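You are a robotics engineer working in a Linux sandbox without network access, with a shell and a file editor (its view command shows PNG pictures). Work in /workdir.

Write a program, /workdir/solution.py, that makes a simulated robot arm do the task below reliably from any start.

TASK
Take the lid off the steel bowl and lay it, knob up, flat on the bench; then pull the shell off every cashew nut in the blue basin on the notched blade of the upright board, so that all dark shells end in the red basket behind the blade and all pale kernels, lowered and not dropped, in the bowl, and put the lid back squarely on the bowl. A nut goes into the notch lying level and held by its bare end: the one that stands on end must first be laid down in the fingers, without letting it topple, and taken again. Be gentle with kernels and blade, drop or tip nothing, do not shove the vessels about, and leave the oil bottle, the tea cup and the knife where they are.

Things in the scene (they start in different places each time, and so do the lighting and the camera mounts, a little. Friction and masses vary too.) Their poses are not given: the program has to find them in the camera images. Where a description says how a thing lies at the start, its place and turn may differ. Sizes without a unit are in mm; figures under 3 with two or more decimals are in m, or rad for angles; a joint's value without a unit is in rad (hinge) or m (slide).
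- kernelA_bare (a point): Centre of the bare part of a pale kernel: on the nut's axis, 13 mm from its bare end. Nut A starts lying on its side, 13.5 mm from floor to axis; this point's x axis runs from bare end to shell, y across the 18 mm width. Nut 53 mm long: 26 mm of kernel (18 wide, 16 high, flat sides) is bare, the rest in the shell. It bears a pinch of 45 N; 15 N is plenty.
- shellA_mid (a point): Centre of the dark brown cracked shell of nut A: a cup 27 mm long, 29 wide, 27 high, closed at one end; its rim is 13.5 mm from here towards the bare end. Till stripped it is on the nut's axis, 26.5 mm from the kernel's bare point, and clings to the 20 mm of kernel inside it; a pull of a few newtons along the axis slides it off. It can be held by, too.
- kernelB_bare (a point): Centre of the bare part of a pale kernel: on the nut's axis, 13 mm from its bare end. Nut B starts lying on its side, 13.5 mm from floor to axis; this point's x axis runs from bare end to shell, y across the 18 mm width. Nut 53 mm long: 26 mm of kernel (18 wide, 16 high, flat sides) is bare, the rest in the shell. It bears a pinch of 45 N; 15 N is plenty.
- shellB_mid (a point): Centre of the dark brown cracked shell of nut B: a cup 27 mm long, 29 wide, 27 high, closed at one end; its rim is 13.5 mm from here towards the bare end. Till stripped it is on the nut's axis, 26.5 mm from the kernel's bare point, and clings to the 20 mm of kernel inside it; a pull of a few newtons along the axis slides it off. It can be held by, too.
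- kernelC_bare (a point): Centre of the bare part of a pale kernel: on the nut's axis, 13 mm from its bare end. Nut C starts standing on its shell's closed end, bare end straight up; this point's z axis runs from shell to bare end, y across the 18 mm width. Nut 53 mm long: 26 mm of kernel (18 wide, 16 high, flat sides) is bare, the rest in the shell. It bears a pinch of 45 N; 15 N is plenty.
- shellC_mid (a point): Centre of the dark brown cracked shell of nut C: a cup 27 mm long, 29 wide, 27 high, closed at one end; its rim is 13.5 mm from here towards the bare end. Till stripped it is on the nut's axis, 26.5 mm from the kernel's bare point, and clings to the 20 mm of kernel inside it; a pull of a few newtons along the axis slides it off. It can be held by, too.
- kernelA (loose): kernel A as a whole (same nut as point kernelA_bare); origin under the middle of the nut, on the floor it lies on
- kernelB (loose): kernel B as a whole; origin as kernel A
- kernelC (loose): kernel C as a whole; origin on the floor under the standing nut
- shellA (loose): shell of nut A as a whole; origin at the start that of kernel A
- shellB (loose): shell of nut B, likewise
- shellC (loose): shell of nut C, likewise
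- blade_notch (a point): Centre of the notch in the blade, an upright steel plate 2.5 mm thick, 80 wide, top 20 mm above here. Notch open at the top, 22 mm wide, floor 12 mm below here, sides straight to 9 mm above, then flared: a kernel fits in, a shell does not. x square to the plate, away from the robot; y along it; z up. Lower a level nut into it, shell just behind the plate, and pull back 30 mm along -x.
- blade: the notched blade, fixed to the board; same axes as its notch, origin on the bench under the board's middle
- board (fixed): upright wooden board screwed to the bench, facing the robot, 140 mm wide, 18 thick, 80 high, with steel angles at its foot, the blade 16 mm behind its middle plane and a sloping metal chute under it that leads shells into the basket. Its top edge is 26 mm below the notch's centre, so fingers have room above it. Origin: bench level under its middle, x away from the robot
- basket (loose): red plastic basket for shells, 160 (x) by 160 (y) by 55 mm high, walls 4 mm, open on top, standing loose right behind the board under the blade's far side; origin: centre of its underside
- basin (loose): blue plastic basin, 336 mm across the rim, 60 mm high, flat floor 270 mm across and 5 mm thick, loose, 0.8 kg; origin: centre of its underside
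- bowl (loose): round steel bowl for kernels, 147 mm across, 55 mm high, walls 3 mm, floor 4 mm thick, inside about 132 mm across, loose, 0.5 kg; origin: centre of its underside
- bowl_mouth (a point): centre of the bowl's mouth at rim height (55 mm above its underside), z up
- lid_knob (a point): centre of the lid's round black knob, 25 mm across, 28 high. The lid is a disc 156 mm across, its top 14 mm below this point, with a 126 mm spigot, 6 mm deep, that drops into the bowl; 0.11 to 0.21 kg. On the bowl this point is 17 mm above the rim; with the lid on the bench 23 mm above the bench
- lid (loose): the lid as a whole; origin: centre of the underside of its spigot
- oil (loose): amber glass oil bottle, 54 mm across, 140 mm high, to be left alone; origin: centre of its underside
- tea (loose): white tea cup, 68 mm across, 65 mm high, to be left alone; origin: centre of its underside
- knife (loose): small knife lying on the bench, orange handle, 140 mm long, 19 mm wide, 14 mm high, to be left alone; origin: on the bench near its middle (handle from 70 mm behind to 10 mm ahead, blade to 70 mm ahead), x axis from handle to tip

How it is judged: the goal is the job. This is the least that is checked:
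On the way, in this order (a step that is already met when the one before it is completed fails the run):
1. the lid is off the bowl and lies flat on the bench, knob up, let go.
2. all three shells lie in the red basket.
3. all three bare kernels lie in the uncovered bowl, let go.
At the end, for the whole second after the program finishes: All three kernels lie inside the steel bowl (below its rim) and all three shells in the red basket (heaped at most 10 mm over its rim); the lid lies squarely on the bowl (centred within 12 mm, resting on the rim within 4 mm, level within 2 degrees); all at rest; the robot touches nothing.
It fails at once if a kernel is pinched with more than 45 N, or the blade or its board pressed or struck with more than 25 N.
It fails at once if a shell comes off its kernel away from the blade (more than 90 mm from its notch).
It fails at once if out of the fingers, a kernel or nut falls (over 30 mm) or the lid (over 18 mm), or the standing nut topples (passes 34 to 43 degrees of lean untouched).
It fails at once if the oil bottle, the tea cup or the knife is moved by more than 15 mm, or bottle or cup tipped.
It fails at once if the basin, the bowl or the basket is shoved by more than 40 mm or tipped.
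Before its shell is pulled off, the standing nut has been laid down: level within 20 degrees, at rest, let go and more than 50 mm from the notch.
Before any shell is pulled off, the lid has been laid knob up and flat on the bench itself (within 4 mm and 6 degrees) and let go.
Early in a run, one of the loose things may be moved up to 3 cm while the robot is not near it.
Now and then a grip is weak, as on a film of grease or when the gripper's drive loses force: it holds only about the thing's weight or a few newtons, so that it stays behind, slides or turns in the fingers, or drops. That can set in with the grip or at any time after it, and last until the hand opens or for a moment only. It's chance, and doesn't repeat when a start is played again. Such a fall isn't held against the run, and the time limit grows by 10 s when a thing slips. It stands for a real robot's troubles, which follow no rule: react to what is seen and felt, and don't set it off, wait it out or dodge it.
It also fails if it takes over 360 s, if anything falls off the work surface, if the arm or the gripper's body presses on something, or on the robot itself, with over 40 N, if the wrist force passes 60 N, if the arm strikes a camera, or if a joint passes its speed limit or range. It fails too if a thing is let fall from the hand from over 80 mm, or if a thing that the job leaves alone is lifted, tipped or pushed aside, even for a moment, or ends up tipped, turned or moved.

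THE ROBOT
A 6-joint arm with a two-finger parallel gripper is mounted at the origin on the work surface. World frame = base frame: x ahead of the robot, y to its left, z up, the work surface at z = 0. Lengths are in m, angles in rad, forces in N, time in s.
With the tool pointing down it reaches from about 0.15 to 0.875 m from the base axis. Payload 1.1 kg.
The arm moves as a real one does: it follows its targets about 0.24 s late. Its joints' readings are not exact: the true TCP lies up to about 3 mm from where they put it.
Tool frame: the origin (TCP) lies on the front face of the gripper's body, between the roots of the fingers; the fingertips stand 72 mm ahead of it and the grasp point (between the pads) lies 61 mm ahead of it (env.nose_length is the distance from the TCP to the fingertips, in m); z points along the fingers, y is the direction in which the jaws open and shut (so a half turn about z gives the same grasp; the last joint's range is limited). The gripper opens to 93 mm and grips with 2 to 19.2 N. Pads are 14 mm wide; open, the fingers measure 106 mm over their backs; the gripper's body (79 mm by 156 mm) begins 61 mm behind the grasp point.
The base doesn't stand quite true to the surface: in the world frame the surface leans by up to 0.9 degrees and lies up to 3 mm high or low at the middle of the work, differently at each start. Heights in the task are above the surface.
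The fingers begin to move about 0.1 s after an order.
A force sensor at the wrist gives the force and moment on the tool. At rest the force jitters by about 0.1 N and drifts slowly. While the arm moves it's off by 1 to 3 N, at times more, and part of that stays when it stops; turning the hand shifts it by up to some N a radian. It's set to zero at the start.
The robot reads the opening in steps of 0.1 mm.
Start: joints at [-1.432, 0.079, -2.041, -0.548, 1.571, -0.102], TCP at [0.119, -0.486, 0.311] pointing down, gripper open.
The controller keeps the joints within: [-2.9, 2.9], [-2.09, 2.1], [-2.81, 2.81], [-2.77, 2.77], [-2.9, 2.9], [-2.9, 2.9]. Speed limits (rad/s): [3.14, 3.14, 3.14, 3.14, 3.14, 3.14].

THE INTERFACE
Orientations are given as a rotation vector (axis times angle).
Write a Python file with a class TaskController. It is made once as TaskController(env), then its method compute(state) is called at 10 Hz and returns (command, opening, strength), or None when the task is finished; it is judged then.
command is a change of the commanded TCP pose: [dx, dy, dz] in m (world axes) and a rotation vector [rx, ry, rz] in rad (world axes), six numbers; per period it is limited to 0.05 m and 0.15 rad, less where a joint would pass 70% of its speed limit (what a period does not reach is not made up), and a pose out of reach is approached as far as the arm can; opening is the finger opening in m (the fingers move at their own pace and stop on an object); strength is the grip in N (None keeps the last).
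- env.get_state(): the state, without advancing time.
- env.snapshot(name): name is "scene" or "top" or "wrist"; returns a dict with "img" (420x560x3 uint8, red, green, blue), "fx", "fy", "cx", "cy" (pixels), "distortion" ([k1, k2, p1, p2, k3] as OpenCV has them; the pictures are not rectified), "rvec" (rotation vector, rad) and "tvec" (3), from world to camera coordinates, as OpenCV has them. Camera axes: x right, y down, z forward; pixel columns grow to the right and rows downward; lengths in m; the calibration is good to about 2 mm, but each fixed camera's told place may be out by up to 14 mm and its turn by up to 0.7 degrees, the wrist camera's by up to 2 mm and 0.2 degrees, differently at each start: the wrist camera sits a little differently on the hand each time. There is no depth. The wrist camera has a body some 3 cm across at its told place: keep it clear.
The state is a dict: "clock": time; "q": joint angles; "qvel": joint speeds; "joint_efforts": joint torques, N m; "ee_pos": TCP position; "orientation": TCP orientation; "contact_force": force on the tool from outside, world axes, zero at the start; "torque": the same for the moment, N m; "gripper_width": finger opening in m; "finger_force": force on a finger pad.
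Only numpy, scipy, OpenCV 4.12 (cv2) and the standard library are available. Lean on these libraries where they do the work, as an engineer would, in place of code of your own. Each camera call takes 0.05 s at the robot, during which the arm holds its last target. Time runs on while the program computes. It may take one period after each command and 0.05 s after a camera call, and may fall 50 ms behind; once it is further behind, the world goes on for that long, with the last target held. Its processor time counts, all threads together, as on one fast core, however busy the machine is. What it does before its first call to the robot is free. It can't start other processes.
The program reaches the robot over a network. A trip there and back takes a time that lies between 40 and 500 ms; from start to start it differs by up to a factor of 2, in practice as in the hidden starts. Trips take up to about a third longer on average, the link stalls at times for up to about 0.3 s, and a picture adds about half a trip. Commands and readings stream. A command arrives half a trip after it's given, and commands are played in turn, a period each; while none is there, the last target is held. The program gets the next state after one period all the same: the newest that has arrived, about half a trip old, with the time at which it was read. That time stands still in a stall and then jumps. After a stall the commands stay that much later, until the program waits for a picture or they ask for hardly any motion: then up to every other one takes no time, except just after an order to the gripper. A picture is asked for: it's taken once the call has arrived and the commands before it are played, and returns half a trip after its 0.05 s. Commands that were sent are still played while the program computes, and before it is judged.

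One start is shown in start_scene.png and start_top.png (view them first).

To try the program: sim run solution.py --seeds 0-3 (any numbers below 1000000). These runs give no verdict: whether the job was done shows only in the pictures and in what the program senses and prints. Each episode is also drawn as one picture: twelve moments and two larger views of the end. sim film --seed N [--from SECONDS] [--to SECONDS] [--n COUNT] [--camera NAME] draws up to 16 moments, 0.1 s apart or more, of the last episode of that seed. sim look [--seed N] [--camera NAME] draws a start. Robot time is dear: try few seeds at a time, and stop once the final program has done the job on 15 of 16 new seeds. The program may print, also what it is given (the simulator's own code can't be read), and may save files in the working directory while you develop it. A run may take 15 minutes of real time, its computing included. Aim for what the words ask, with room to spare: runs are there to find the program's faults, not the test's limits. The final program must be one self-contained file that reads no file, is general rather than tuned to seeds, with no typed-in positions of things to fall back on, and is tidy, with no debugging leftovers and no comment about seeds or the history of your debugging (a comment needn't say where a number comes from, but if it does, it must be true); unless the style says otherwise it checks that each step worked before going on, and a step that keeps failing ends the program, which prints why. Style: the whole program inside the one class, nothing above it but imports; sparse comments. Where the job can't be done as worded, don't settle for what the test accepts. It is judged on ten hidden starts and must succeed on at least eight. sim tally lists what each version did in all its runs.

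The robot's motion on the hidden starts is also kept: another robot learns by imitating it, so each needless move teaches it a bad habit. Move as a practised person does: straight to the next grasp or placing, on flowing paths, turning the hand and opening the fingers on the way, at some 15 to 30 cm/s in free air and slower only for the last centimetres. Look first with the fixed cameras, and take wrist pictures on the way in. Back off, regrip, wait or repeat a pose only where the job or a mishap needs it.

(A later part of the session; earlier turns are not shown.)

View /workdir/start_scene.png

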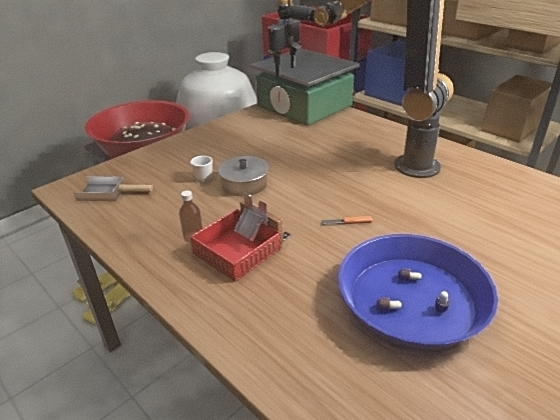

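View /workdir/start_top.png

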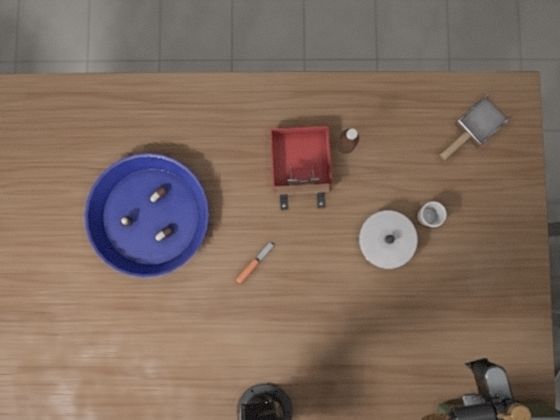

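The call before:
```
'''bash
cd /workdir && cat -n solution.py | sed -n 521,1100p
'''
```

```text
   521	        legs = np.diff(points, axis=0)
   522	        length = np.linalg.norm(legs, axis=1)
   523	        bend = np.linalg.norm(np.diff(legs / length[:, None], axis=0), axis=1) * 2 / (length[1:] + length[:-1])
   524	        speed[1:-1] = np.minimum(speed[1:-1], np.sqrt(self.ACCELERATION / (bend + 1e-9)))
   525	        speed[-1] = 0
   526	        for i in range(len(length)):
   527	            speed[i + 1] = min(speed[i + 1], np.sqrt(speed[i] ** 2 + 2 * self.ACCELERATION * length[i]))
   528	        for i in reversed(range(len(length))):
   529	            speed[i] = min(speed[i], np.sqrt(speed[i + 1] ** 2 + 2 * self.ACCELERATION * length[i]))
   530	        times = np.r_[0, np.cumsum(2 * length / (speed[1:] + speed[:-1]))]
   531	        ticks = np.linspace(0, times[-1], int(times[-1] / self.PERIOD) + 2)[1:]
   532	        return np.column_stack([np.interp(ticks, times, column) for column in points.T]) / scale
   533	
   534	    def step_to(self, pose):
   535	        old, self.pose = self.pose, pose
   536	        shift = self.back_off(pose, self.PAD_DEPTH)[:3] - self.back_off(old, self.PAD_DEPTH)[:3]
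   537	        yield np.r_[shift, (self.hand_rotation(pose) * self.hand_rotation(old).inv()).as_rotvec()]
   538	        if self.state["clock"] > self.forces_clock:
   539	            self.forces, self.forces_clock = [*self.forces[-14:], self.state["contact_force"][2]], self.state["clock"]
   540	        if self.held:
   541	            yield from self.feel_grip()
   542	
   543	    def feel_grip(self):
   544	        held = self.held
   545	        if abs(self.state["gripper_width"] - held.width) < 0.003:
   546	            held.last_at = self.measured_point()
   547	        if self.state["gripper_width"] < 0.011:
   548	            stayed_behind = np.linalg.norm(held.last_at - held.pose[:3]) < 0.035
   549	            self.held, self.lost_at = None, None if stayed_behind else held.last_at
   550	            yield from self.recoil(0.01)
   551	            raise self.Mishap("it slipped out of the fingers")
   552	        if self.state["finger_force"] < self.WEAK_GRIP:
   553	            held.doubtful = True
   554	            if np.linalg.norm(self.pose[:3] - held.pose[:3]) < 0.018:
   555	                self.held, self.opening = None, held.opening
   556	                raise self.Mishap("the grip went weak")
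   557	            if held.needs_firm_grip:
   558	                held.needs_firm_grip = False
   559	                raise self.Mishap("the grip went weak")
   560	
   561	    def recoil(self, height):
   562	        """Take back the part of a descent that the arm has been told but has not yet made."""
   563	        z = self.measured_point()[2] + height
   564	        while self.pose[2] < z:
   565	            yield from self.step_to(self.at_z(self.pose, min(z, self.pose[2] + 0.035)))
   566	
   567	    def push(self):
   568	        """The upward force on the tool, over its recent level."""
   569	        return self.forces[-1] - np.median(self.forces)
   570	
   571	    def hold(self, periods):
   572	        for _ in range(periods):
   573	            yield from self.step_to(self.pose)
   574	
   575	    def wait_until_still(self):
   576	        for _ in range(12):
   577	            yield from self.hold(1)
   578	            if np.linalg.norm(self.measured_point() - self.pose[:3]) < 0.003:
   579	                break
   580	
   581	    def move(self, *ways, limit=14):
   582	        for pose in self.plan_path(ways):
   583	            yield from self.step_to(pose)
   584	            if self.push() > limit and self.pose[2] < self.measured_point()[2]:
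   585	                yield from self.recoil(0.004)
   586	                raise self.Mishap("the hand met something")
   587	
   588	    def travel(self, goal, opening=None):
   589	        for pose in self.plan_path(self.route(goal)):
   590	            if opening and pose[2] > min(0.075, goal[2] - 0.02):
   591	                self.opening = opening
   592	            yield from self.step_to(pose)
   593	
   594	    def land(self, down, doubt, *ways):
   595	        """Follow the ways and lower the held thing to down, feeling for the touch within doubt of it."""
   596	        speed = 0.005
   597	        for pose in self.plan_path([*ways, self.way(self.above(down, doubt + 0.012), 0.2),
   598	                                    self.way(self.above(down, doubt), 0.04)]):
   599	            if self.held.doubtful and pose[2] < down[2] + 0.025 and np.linalg.norm(pose[:2] - down[:2]) < 0.003:
   600	                speed = 0.015
   601	                break
   602	            yield from self.step_to(pose)
   603	        if not (doubt or self.held.doubtful):
   604	            yield from self.hold(2)
   605	        while self.pose[2] > down[2] - doubt + 1e-4:
   606	            touch = self.measured_point()[2]
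   607	            if self.push() > 3.5 and touch < self.pose[2] + 0.012:
   608	                yield from self.step_to(self.at_z(down, max(self.pose[2], touch)))
   609	                break
   610	            yield from self.step_to(self.at_z(down, max(self.pose[2] - speed * self.PERIOD, down[2] - doubt)))
   611	
   612	    def grip(self, narrowest, widest):
   613	        yield from self.hold(2)
   614	        opening, self.opening, width = self.opening, 0.0, self.opening
   615	        for _ in range(20):
   616	            yield from self.hold(1)
   617	            last, width = width, self.state["gripper_width"]
   618	            if width < 0.011 or self.state["finger_force"] > 0.1 and abs(last - width) < 0.0004:
   619	                break
   620	        if not narrowest < width < widest or self.state["finger_force"] < self.WEAK_GRIP:
   621	            yield from self.release(opening)
   622	            raise self.Mishap("the fingers got no proper hold")
   623	        # Commands are relative, so take the chance of a standstill to drop what error has gathered.
   624	        self.pose = np.r_[self.measured_point()[:2], self.pose[2:]]
   625	        self.held = SimpleNamespace(pose=self.pose, last_at=self.pose[:3], opening=opening, width=width,
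   626	                                    plain=True, doubtful=False, needs_firm_grip=False)
   627	
   628	    def release(self, opening):
   629	        self.held = None
   630	        self.opening, width = opening, self.state["gripper_width"]
   631	        for _ in range(15):
   632	            yield from self.hold(1)
   633	            if self.state["gripper_width"] > min(width + 0.002, opening - 0.001):
   634	                return
   635	        raise self.GiveUp("the fingers do not open")
   636	
   637	    # ---- pictures
   638	
   639	    def look(self, name):
   640	        view = self.make_view(self.env.snapshot(name))
   641	        if name == "wrist":
   642	            self.attach_to_hand(view, self.env.get_state()["gripper_width"])
   643	        return view
   644	
   645	    def make_view(self, shot):
   646	        K = np.array([[shot["fx"], 0, shot["cx"]], [0, shot["fy"], shot["cy"]], [0, 0, 1]])
   647	        rot = Rotation.from_rotvec(shot["rvec"]).as_matrix()
   648	        img = cv2.undistort(shot["img"], K, np.asarray(shot["distortion"])).astype(np.float32)
   649	        img *= np.clip(110 / (np.median(img[::8, ::8]) + 1), 1, 2.5)
   650	        hidden = np.ones(img.shape[:2], np.uint8)
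   651	        hidden[6:-6, 6:-6] = 0
   652	        return SimpleNamespace(img=img, rot=rot, KR=K @ rot, eye=-rot.T @ shot["tvec"], hidden=hidden)
   653	
   654	    def attach_to_hand(self, view, width):
   655	        """Add the hand's pose to a wrist view, correct the camera's place by the fingers, and mask them."""
   656	        view.axes = view.rot.T @ self.camera_axes.T
   657	        view.tcp = view.eye - view.axes @ self.camera_place
   658	        if self.camera_shift is None:
   659	            fingers = self.fit_fingers(view, width)
   660	            self.camera_shift = -fingers.pose if fingers.share > 0.5 else None
   661	        if self.camera_shift is not None:
   662	            view.eye = view.eye + view.axes @ self.camera_shift
   663	        for side in (1, -1):
   664	            corners = [(x, side * (width / 2 + y), z) for z, thick, half in ((.074, .008, .009), (.01, .022, .013))
   665	                       for x in (-half, half) for y in (-.001, thick)]
   666	            self.hide(view, view.tcp + corners @ view.axes.T)
   667	
   668	    def hide(self, view, points):
   669	        cv2.fillConvexPoly(view.hidden, cv2.convexHull(self.project(view, points).astype(np.int32)), 1)
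   670	
   671	    @staticmethod
   672	    def project(view, points):
   673	        rays = (points - view.eye) @ view.KR.T
   674	        return rays[..., :2] / np.maximum(rays[..., 2:], 1e-3)
   675	
   676	    @staticmethod
   677	    def at_height(view, pixel, z):
   678	        ray = np.linalg.solve(view.KR, [*pixel, 1])
   679	        return view.eye + ray * (z - view.eye[2]) / ray[2]
   680	
   681	    @staticmethod
   682	    def sample(img, pixels, outside=0):
   683	        flat = pixels.reshape(-1, pixels.shape[-2], 2).astype(np.float32)
   684	        values = cv2.remap(img, flat, None, cv2.INTER_LINEAR, borderValue=outside)
   685	        return values.reshape(pixels.shape[:-1] + img.shape[2:])
   686	
   687	    def plan_view(self, view, centre, half, step):
   688	        """The picture resampled on the level plane through centre, and each cell's place."""
   689	        ticks = np.arange(-half, half, step)
   690	        places = centre + np.stack(np.meshgrid(ticks, ticks, [0], indexing="ij"), -1)[:, :, 0]
   691	        return self.sample(view.img, self.project(view, places)), places
   692	
   693	    # ---- fitting outlines to edges
   694	
   695	    def find_edges(self, view, pixels, normals, tint, reach):
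   696	        """The strongest edge within reach along each normal: its place on that normal, and a weight."""
   697	        steps = np.arange(-reach - 1, reach + 1.1, 0.5)
   698	        profile = self.sample(view.img, pixels[:, None] + steps[:, None] * normals[:, None]) @ tint
   699	        slope, steps = profile[:, 4:] - profile[:, :-4], steps[2:-2]
   700	        slope = slope[..., 0].clip(0) if tint.shape[1] == 1 else np.linalg.norm(slope, axis=2)
   701	        slope = slope * np.exp(-0.4 * (steps / reach) ** 2)
   702	        peak = slope.max(1, keepdims=True)
   703	        mass = ((slope - 0.6 * peak).clip(0) + 1e-9) * (np.abs(steps - steps[slope.argmax(1), None]) <= 1.5)
   704	        return (pixels * normals).sum(1) + mass @ steps / mass.sum(1), np.minimum(peak[:, 0] / 15, 1)
   705	
   706	    def fit(self, views, outline, place, guess, spread, tint, reaches):
   707	        """Move a model until its outline lies on edges; gives pose, share of the outline on edges, and misfit."""
   708	        pose = guess = np.array(guess, float)
   709	        for reach in reaches:
   710	            matches = []
   711	            for view in views:
   712	                local, normals = outline(view, pose)
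   713	                pixels = self.project(view, place(view, pose, local))
   714	                seen = self.sample(view.hidden, pixels, 1) == 0
   715	                if seen.mean() > 0.3:
   716	                    edges, weights = self.find_edges(view, pixels[seen], normals[seen], tint, reach)
   717	                    matches.append((view, local[seen], normals[seen], edges, weights))
   718	            if not matches:
   719	                return SimpleNamespace(pose=guess, share=0.0, misfit=2.0, seen=0.0)
   720	            weight = np.concatenate([m[4] for m in matches])
   721	
   722	            def misses(p):
   723	                return np.concatenate([(self.project(v, place(v, p, local)) * normals).sum(1) - edges
   724	                                       for v, local, normals, edges, _ in matches])
   725	
   726	            def residuals(p):
   727	                miss = misses(p)
   728	                return np.r_[0.7 * weight * miss / (1 + (miss / (0.4 * reach)) ** 2) ** 0.375, (p - guess) / spread]
   729	
   730	            pose = least_squares(residuals, pose, x_scale=spread, max_nfev=4).x
   731	        miss = np.where(weight > 0.5, np.abs(misses(pose)), 2)
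   732	        return SimpleNamespace(pose=pose, share=np.mean(miss < 1.2), misfit=np.mean(miss.clip(0, 1.2) ** 2),
   733	                               seen=seen.mean())
   734	
   735	    def edge_outline(self, view, edges, place, pose, spacing):
   736	        """Points along straight edges, with normals to the right of each edge in the picture."""
   737	        counts = np.maximum(5, np.linalg.norm(edges[:, 1] - edges[:, 0], axis=1) / spacing).astype(int)
   738	        local = np.vstack([np.linspace(a, b, n + 2)[1:-1] for (a, b), n in zip(edges, counts)])
   739	        ends = self.project(view, place(view, pose, edges.reshape(-1, 3))).reshape(-1, 2, 2)
   740	        along = np.repeat(ends[:, 1] - ends[:, 0], counts, axis=0)
   741	        return local, along[:, ::-1] * [-1, 1] / np.linalg.norm(along, axis=1, keepdims=True)
   742	
   743	    def fit_fingers(self, view, width):
   744	        """Where the fingers are seen, less where the camera's told place puts them, in tool axes."""
   745	        right = self.FINGER_EDGES / 1000 + [0, width / 2, 0]
   746	        edges = np.vstack([right, right[:, ::-1] * [1, -1, 1]])
   747	
   748	        def place(v, p, local):
   749	            return v.tcp + (local + p) @ v.axes.T
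   750	
   751	        return self.fit([view], lambda v, p: self.edge_outline(v, edges, place, p, 0.001), place,
   752	                        np.zeros(3), [0.0015] * 3, self.BRIGHTER, (7, 4, 2, 2))
   753	
   754	    def fit_disc(self, view, guess, radius, spread, tint):
   755	        angles = np.linspace(0, 2 * np.pi, 90, endpoint=False)
   756	        ring = radius * np.c_[np.cos(angles), np.sin(angles), 0 * angles]
   757	
   758	        def place(v, p, local):
   759	            return p[:3] + Rotation.from_rotvec([-p[4], p[3], 0]).apply(local)
   760	
   761	        def outline(v, p):
   762	            pixels = self.project(v, place(v, p, ring))
   763	            along = np.roll(pixels, 1, 0) - np.roll(pixels, -1, 0)
   764	            return ring, along[:, ::-1] * [1, -1] / np.linalg.norm(along, axis=1, keepdims=True)
   765	
   766	        return self.fit([view], outline, place, guess, spread, tint, (14, 7, 3, 2))
   767	
   768	    # ---- seeing lid and vessels
   769	
   770	    def spot_disc(self, view, around, half, radius, knob):
   771	        """The best grey disc near the given place and at its height, and its score; knob weighs a dark middle."""
   772	        step = 0.003
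   773	        img, places = self.plan_view(view, around, half + 0.1, step)
   774	        img[self.sample(view.hidden, self.project(view, places), 1) > 0] = np.median(view.img[::8, ::8], axis=(0, 1))
   775	        value = img.max(2) + 1
   776	        saturation = 1 - img.min(2) / value
< truncated lines 257-308 >
...h < 0.3) | (reach > np.hypot(*lid[:2]))] = np.inf
   829	        return places[np.unravel_index(cost.argmin(), cost.shape)]
   830	
   831	    def outline_of(self, top, mask, height, name):
   832	        contours, _ = cv2.findContours(mask.astype(np.uint8), cv2.RETR_EXTERNAL, cv2.CHAIN_APPROX_SIMPLE)
   833	        hull = max(map(cv2.convexHull, contours), key=cv2.contourArea, default=None)
   834	        if hull is None or cv2.contourArea(hull) < 1000:
   835	            raise self.Mishap(f"the {name} is not to be seen")
   836	        return np.float32([self.at_height(top, pixel, height)[:2] for pixel in hull[:, 0]])
   837	
   838	    def spot_basket(self, top):
   839	        r, g, b = np.moveaxis(top.img, 2, 0)
   840	        centre, _, angle = cv2.minAreaRect(self.outline_of(top, (r > 1.8 * g + 5) & (b > 0.8 * g), 0.055, "basket"))
   841	        return np.r_[centre, 0], self.wrap(4 * np.radians(angle)) / 4
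   842	
   843	    def spot_basin(self, top):
   844	        r, g, b = np.moveaxis(top.img, 2, 0)
   845	        return np.r_[cv2.minEnclosingCircle(self.outline_of(top, b > 1.25 * r + 8, 0.06, "basin"))[0], 0]
   846	
   847	    def count_shells(self, top):
   848	        """By the area of the basket's floor, beyond the chute, that is not red."""
   849	        centre, yaw = self.spot_basket(top)
   850	        step = 0.002
   851	        img, places = self.plan_view(top, centre + 0.05 * self.UP, 0.11, step)
   852	        x, y, _ = np.moveaxis((places - centre) @ self.turn(yaw), 2, 0)
   853	        inside = (x > -0.025) & (x < 0.074) & (np.abs(y) < 0.074)
   854	        redness = np.log((img[..., 0] + 5) / (img[..., 1] + 5))[inside]
   855	        return round(np.sum(redness < 0.75 * np.median(redness)) * step ** 2 / 0.00046)
   856	
   857	    def spot_bottle(self, top):
   858	        """Where the bottle's white cap is, beside the basket, in the notch's axes."""
   859	        img, places = self.plan_view(top, self.at_notch(0.1, 0, 0.034)[:3], 0.24, 0.004)
   860	        x, y, _ = np.moveaxis((places - self.notch[:3]) @ self.turn(self.notch[3]), 2, 0)
   861	        white = img.min(2)
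   862	        score = (cv2.GaussianBlur(white, None, 2) - cv2.GaussianBlur(white, None, 6)) * (x > 0.03) * (np.abs(y) < 0.22)
   863	        cell = np.unravel_index(score.argmax(), score.shape)
   864	        return x[cell], y[cell]
   865	
   866	    # ---- seeing the blade
   867	
   868	    def blade_edges(self):
   869	        """Rims of the blade's two top faces and of the notch floor, then its flanks, from the notch's centre."""
   870	        t, edges = 0.00125, []
   871	        for a, b, z in ((-.04, -.018, .02), (.018, .04, .02), (-.011, .011, -.012)):
   872	            corners = [(t, a, z), (t, b, z), (-t, b, z), (-t, a, z)]
   873	            edges += [(corners[i], corners[(i + 1) % 4]) for i in range(4 if z > 0 else 3) if z > 0 or i != 1]
   874	        return np.array(edges)
   875	
   876	    def place_rigid(self, view, pose, local):
   877	        return pose[:3] + local @ self.turn(pose[3]).T
   878	
   879	    def fit_blade(self, views, guess, spread):
   880	        edges = self.blade_edges()
   881	        return self.fit(views, lambda v, p: self.edge_outline(v, edges, self.place_rigid, p, 0.0012),
   882	                        self.place_rigid, guess, spread, self.LESS_BLUE, (4, 2.5, 2))
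   883	
   884	    def locate_blade(self, view, guess):
   885	        """Search round the guess for the blade's two bright top faces, and fit the likeliest places."""
   886	        step = 0.0007
   887	        img, places = self.plan_view(view, guess[:3] + 0.02 * self.UP, 0.095, step)
   888	        blue = np.log(img[..., 2].clip(np.median(view.img[::8, ::8, 2]) + 1, None))
   889	        grid = np.dstack(np.mgrid[-22:23, -70:71]) * step
   890	        yaws, scores = guess[3] + np.linspace(-0.12, 0.12, 7), []
   891	        for yaw in yaws:
   892	            x, y = np.moveaxis(np.abs(grid @ self.turn(yaw)[:2, :2]), 2, 0)
   893	            face = (x < .0013) & (y > .018) & (y < .04)
   894	            beside = (x < .0038) & (y > .012) & (y < .044) & ~face
   895	            scores.append(cv2.filter2D(blue, -1, (face / face.sum() - beside / beside.sum()).astype(np.float32)))
   896	        score, yaw = np.max(scores, axis=0), yaws[np.argmax(scores, axis=0)]
   897	        score[np.abs(places[..., :2] - guess[:2]).max(2) > 0.045] = -1
   898	        fits = []
   899	        while len(fits) < 8 and all(fit.share < 0.85 for fit in fits):
   900	            cell = np.unravel_index(score.argmax(), score.shape)
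   901	            fits.append(self.fit_blade([view], [*places[cell][:2], guess[2], yaw[cell]], [.01, .01, .006, .1]))
   902	            score[np.all(np.abs(places - places[cell]) < [0.004, 0.015, 1], axis=2)] = -1
   903	        return max(fits, key=lambda fit: fit.share)
   904	
   905	    # ---- seeing nuts
   906	
   907	    @staticmethod
   908	    def ring_points(sections):
   909	        angles = np.linspace(0, 2 * np.pi, 24, endpoint=False)
   910	        return np.array([(x, r * np.cos(a), r * np.sin(a), offset) for x, r, offset in sections for a in angles]) / 1000
   911	
   912	    def place_nut(self, view, pose, local):
   913	        return pose[:3] + (local[:, :3] + local[:, 3:] * [0, pose[5], pose[6]]) @ self.turn(*pose[3:5]).T
   914	
   915	    def nut_outline(self, view, pose, bare):
   916	        parts = []
   917	        for points in (self.kernel_points, self.inside_points if bare else self.shell_points):
   918	            pixels = self.project(view, self.place_nut(view, pose, points)).astype(np.float32)
   919	            order = cv2.convexHull(pixels, returnPoints=False)[:, 0]
   920	            order = np.r_[order, order[0]]
   921	            sides = np.diff(pixels[order], axis=0)
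   922	            length = np.r_[0, np.cumsum(np.linalg.norm(sides, axis=1))]
   923	            spots = np.interp(np.linspace(0, length[-1], 48, endpoint=False), length, np.arange(len(order)))
   924	            i, share = spots.astype(int), spots[:, None] % 1
   925	            normals = sides[:, ::-1] * [1, -1] / (np.diff(length)[:, None] + 1e-9)
   926	            parts.append(SimpleNamespace(
   927	                local=points[order[i]] * (1 - share) + points[order[i + 1]] * share, normals=normals[i],
   928	                pixels=pixels[order[i]] + sides[i] * share, sides=normals, limits=(normals * pixels[order[:-1]]).sum(1)))
   929	        kernel, shell = parts
   930	        shell_in_front = (view.eye - pose[:3]) @ self.turn(*pose[3:5])[:, 0] > 0
   931	        kernel_keep = (kernel.pixels @ shell.sides.T - shell.limits).max(1) > 2
   932	        shell_keep = (shell.pixels @ kernel.sides.T - kernel.limits).max(1) > 2
   933	        if bare:
   934	            kernel_keep, shell_keep = kernel.local[:, 0] < -0.002, shell.local[:, 0] > 0.002
   935	        elif shell_in_front:
   936	            shell_keep[:] = True
   937	        else:
   938	            kernel_keep |= kernel.local[:, 0] < -0.008
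   939	        return (np.vstack([kernel.local[kernel_keep], shell.local[shell_keep]]),
   940	                np.vstack([kernel.normals[kernel_keep], shell.normals[shell_keep]]))
   941	
   942	    def fit_nut(self, views, guess, kind, spread=None):
   943	        if spread is None:
   944	            spread = [.01, .01, .004] + ([1e-4, .005, 2, 2] if kind == "standing" else [.3, .005, 1, .5])
   945	        fit = self.fit(views, lambda v, p: self.nut_outline(v, p, kind == "bare"), self.place_nut, guess, spread,
   946	                       self.COLOUR, (8, 4, 2.5))
   947	        fit.kind = kind
   948	        return fit
   949	
   950	    def spot_ends(self, view, floor, radius, among_steel=False):
   951	        """Pale patches within radius of floor, best first, with the rough pose each kind of nut would have."""
   952	        step = 0.002
   953	        img, places = self.plan_view(view, floor + self.HEIGHT["lying"] * self.UP, radius + 0.045, step)
   954	        unusual = np.linalg.norm(img - cv2.medianBlur(img.clip(0, 255).astype(np.uint8), 37), axis=2)
   955	        unusual = (unusual / 45).clip(0, 1) * (self.sample(view.hidden, self.project(view, places), 1) == 0)
   956	        r, g, b = np.moveaxis(img + 10, 2, 0)
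   957	        yellow = ((g / b - np.interp(g, [210, 250], [1.02 if among_steel else 0.96, 0.96])) / 0.06).clip(0, 1)
   958	        pale = yellow * ((1.17 - r / g) / 0.08).clip(0, 1) * (g / 130).clip(0, 1)
   959	        brown = ((r / g - 1.05) / 0.1).clip(0, 1) * ((2 - r / g) / 0.2).clip(0, 1) * (b / r < 1.3)
   960	        brown *= np.interp(g / b, [1.15, 1.3], [1, 0.5])
   961	        pale, brown = (pale * unusual).astype(np.float32), (brown * unusual).astype(np.float32)
   962	        score = cv2.GaussianBlur(pale, None, 2.5) - cv2.GaussianBlur(pale, None, 9)
   963	        score[np.linalg.norm(places - floor, axis=2) > radius] = 0
   964	        brown = cv2.GaussianBlur(brown, None, 3)
   965	        yaws = np.linspace(-np.pi, np.pi, 72, endpoint=False)
   966	        ways = np.c_[np.cos(yaws), np.sin(yaws), 0 * yaws]
   967	        _, patches = cv2.connectedComponents((pale > 0.4).astype(np.uint8))
   968	        ends = []
   969	        while score.max() > 0.2 and len(ends) < 8:
   970	            cell = np.unravel_index(score.argmax(), score.shape)
   971	            distance = np.linalg.norm(places - places[cell], axis=2)
   972	            shell = self.sample(brown, (cell + ways[:, :2] * 0.027 / step)[:, ::-1])
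   973	            k, pixel = shell.argmax(), self.project(view, places[cell])
   974	            patch = (patches == patches[cell]) & (distance < 0.045)
   975	            ends.append(SimpleNamespace(
   976	                place=places[cell], score=score[cell], shell=shell[k],
   977	                lying=np.r_[places[cell] + 0.0135 * ways[k], yaws[k], 0, 0, 0],
   978	                standing=np.r_[self.at_height(view, pixel, floor[2] + 0.044)[:2], floor[2] + self.HEIGHT["standing"],
   979	                               0, np.pi / 2, 0, 0],
   980	                bare=self.bare_pose(view, places[patch], floor[2])))
   981	            score[patch | (distance < 0.018)] = 0
   982	            score[np.linalg.norm(places - places[cell] - 0.027 * ways[k], axis=2) < 0.016 * (shell[k] > 0.4)] = 0
   983	        return ends
   984	
   985	    def bare_pose(self, view, patch, floor):
   986	        along_x, along_y, x, y = cv2.fitLine(np.float32(patch[:, :2]), cv2.DIST_L2, 0, 0.01, 0.01)[:, 0]
   987	        middle = self.at_height(view, self.project(view, np.r_[x, y, patch[0, 2]]), floor + self.HEIGHT["bare"])
   988	        yaw = self.wrap(2 * np.arctan2(along_y, along_x)) / 2
   989	        return np.r_[middle + 0.003 * self.heading(yaw), yaw, 0, 0, 0]
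   990	
   991	    def identify(self, view, end, kinds):
   992	        """The best fit to a pale patch among the given kinds; the first kind wins a close call."""
   993	        fits = [self.fit_nut([view], getattr(end, kind), kind) for kind in kinds]
   994	        if "lying" in kinds and max(fit.share for fit in fits) < 0.8:
   995	            for yaw in end.lying[3] + np.array([-0.3, 0.3]):
   996	                fits.append(self.fit_nut([view], np.r_[end.place + 0.0135 * self.heading(yaw), yaw, 0, 0, 0], "lying"))
   997	        for fit in fits:
   998	            if not self.in_basin(fit.pose) and not self.is_yellowish(view, fit):
   999	                fit.share, fit.misfit = 0.0, 2.0
  1000	        return min(fits, key=lambda fit: fit.misfit + 0.1 * (fit.kind != kinds[0]))
  1001	
  1002	    def is_yellowish(self, view, fit):
  1003	        """Tells a kernel from the knife, the blade and glare."""
  1004	        inner = self.place_nut(view, fit.pose, self.ring_points([(x, 5, 0) for x in (-20, -16, -12)]))
  1005	        r, g, b = self.sample(view.img, self.project(view, inner)).mean(0)
  1006	        return g - b > (1.4 if fit.kind == "bare" else 0.9) * (r - g) + 3
  1007	
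  1008	    def track(self, nut, view, least_share=0.6):
  1009	        """Find the nut again near where it was, and refine its pose with the earlier views that still agree."""
  1010	        support = self.floor if self.in_basin(nut.pose) else nut.pose[2] - self.HEIGHT[nut.kind]
  1011	        end = self.place_nut(view, nut.pose, np.array([[-0.015, 0, 0, 0]]))[0]
  1012	        seen_at = self.at_height(view, self.project(view, end), support + self.HEIGHT["lying"])
  1013	        if view.eye[2] < end[2] + 0.02 or np.linalg.norm(seen_at - view.eye) > 0.4:
  1014	            return False
  1015	        kinds = {"lying": ["lying", "standing"], "standing": ["standing", "lying"], "bare": ["bare"]}[nut.kind]
  1016	        ends = self.spot_ends(view, np.r_[seen_at[:2], support], 0.055, among_steel=not self.in_basin(nut.pose))
  1017	        fits = [self.identify(view, end, kinds) for end in ends[:2]]
  1018	        fits += [self.fit_nut([view], nut.pose, nut.kind)] if nut.views else []
  1019	        best = min(fits, key=lambda fit: fit.misfit + 3 * np.linalg.norm(fit.pose[:2] - nut.pose[:2]), default=None)
  1020	        if best is None or best.share < least_share:
  1021	            return False
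  1022	        sight = (best.pose[:3] - view.eye) / np.linalg.norm(best.pose[:3] - view.eye)
  1023	        unmoved = best.kind == nut.kind and np.linalg.norm(np.cross(best.pose[:3] - nut.pose[:3], sight)) < 0.005
  1024	        nut.views = [*nut.views, view] if unmoved else [view]
  1025	        nut.pose, nut.kind = best.pose, best.kind
  1026	        if len(nut.views) > 1:
  1027	            together = self.fit_nut(nut.views, best.pose, best.kind)
  1028	            nut.pose = together.pose if together.share > 0.65 else best.pose
  1029	        return True
  1030	
  1031	    def nut_in_hand(self, view, kinds):
  1032	        """Fit the nut or bare kernel between the fingers, and say whether it still lies as it was taken."""
  1033	        yaw = np.arctan2(view.axes[1, 0], view.axes[0, 0])
  1034	        pads = view.tcp + view.axes[:, 2] * self.PAD_DEPTH
  1035	        fits = []
  1036	        for pitch, slide in product((0, 0.35, 0.7, -0.35), (0, 0.005, 0.01)):
  1037	            guess = np.r_[pads + self.turn(yaw, pitch)[:, 0] * (self.HOLD_FROM_RIM + slide), yaw, pitch, 0, 0]
  1038	            fits += [self.fit_nut([view], guess, kind, [.004, .004, .003, .1, .1, 1, 1]) for kind in kinds]
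  1039	            fit = min(fits, key=lambda fit: fit.misfit)
  1040	            if fit.share > 0.65:
  1041	                break
  1042	        x, _, z = (fit.pose[:3] - pads) @ view.axes - [self.HOLD_FROM_RIM, 0, 0]
  1043	        across_sight = 0.89 * x + 0.45 * z
  1044	        fit.skew = fit.pose[3] - yaw
  1045	        fit.in_place = (fit.share > 0.5 and -0.0023 < across_sight < 0.0035 and abs(z) < 0.005
  1046	                        and abs(fit.pose[4]) < 0.2 and abs(fit.skew) < 0.2)
  1047	        return fit
```

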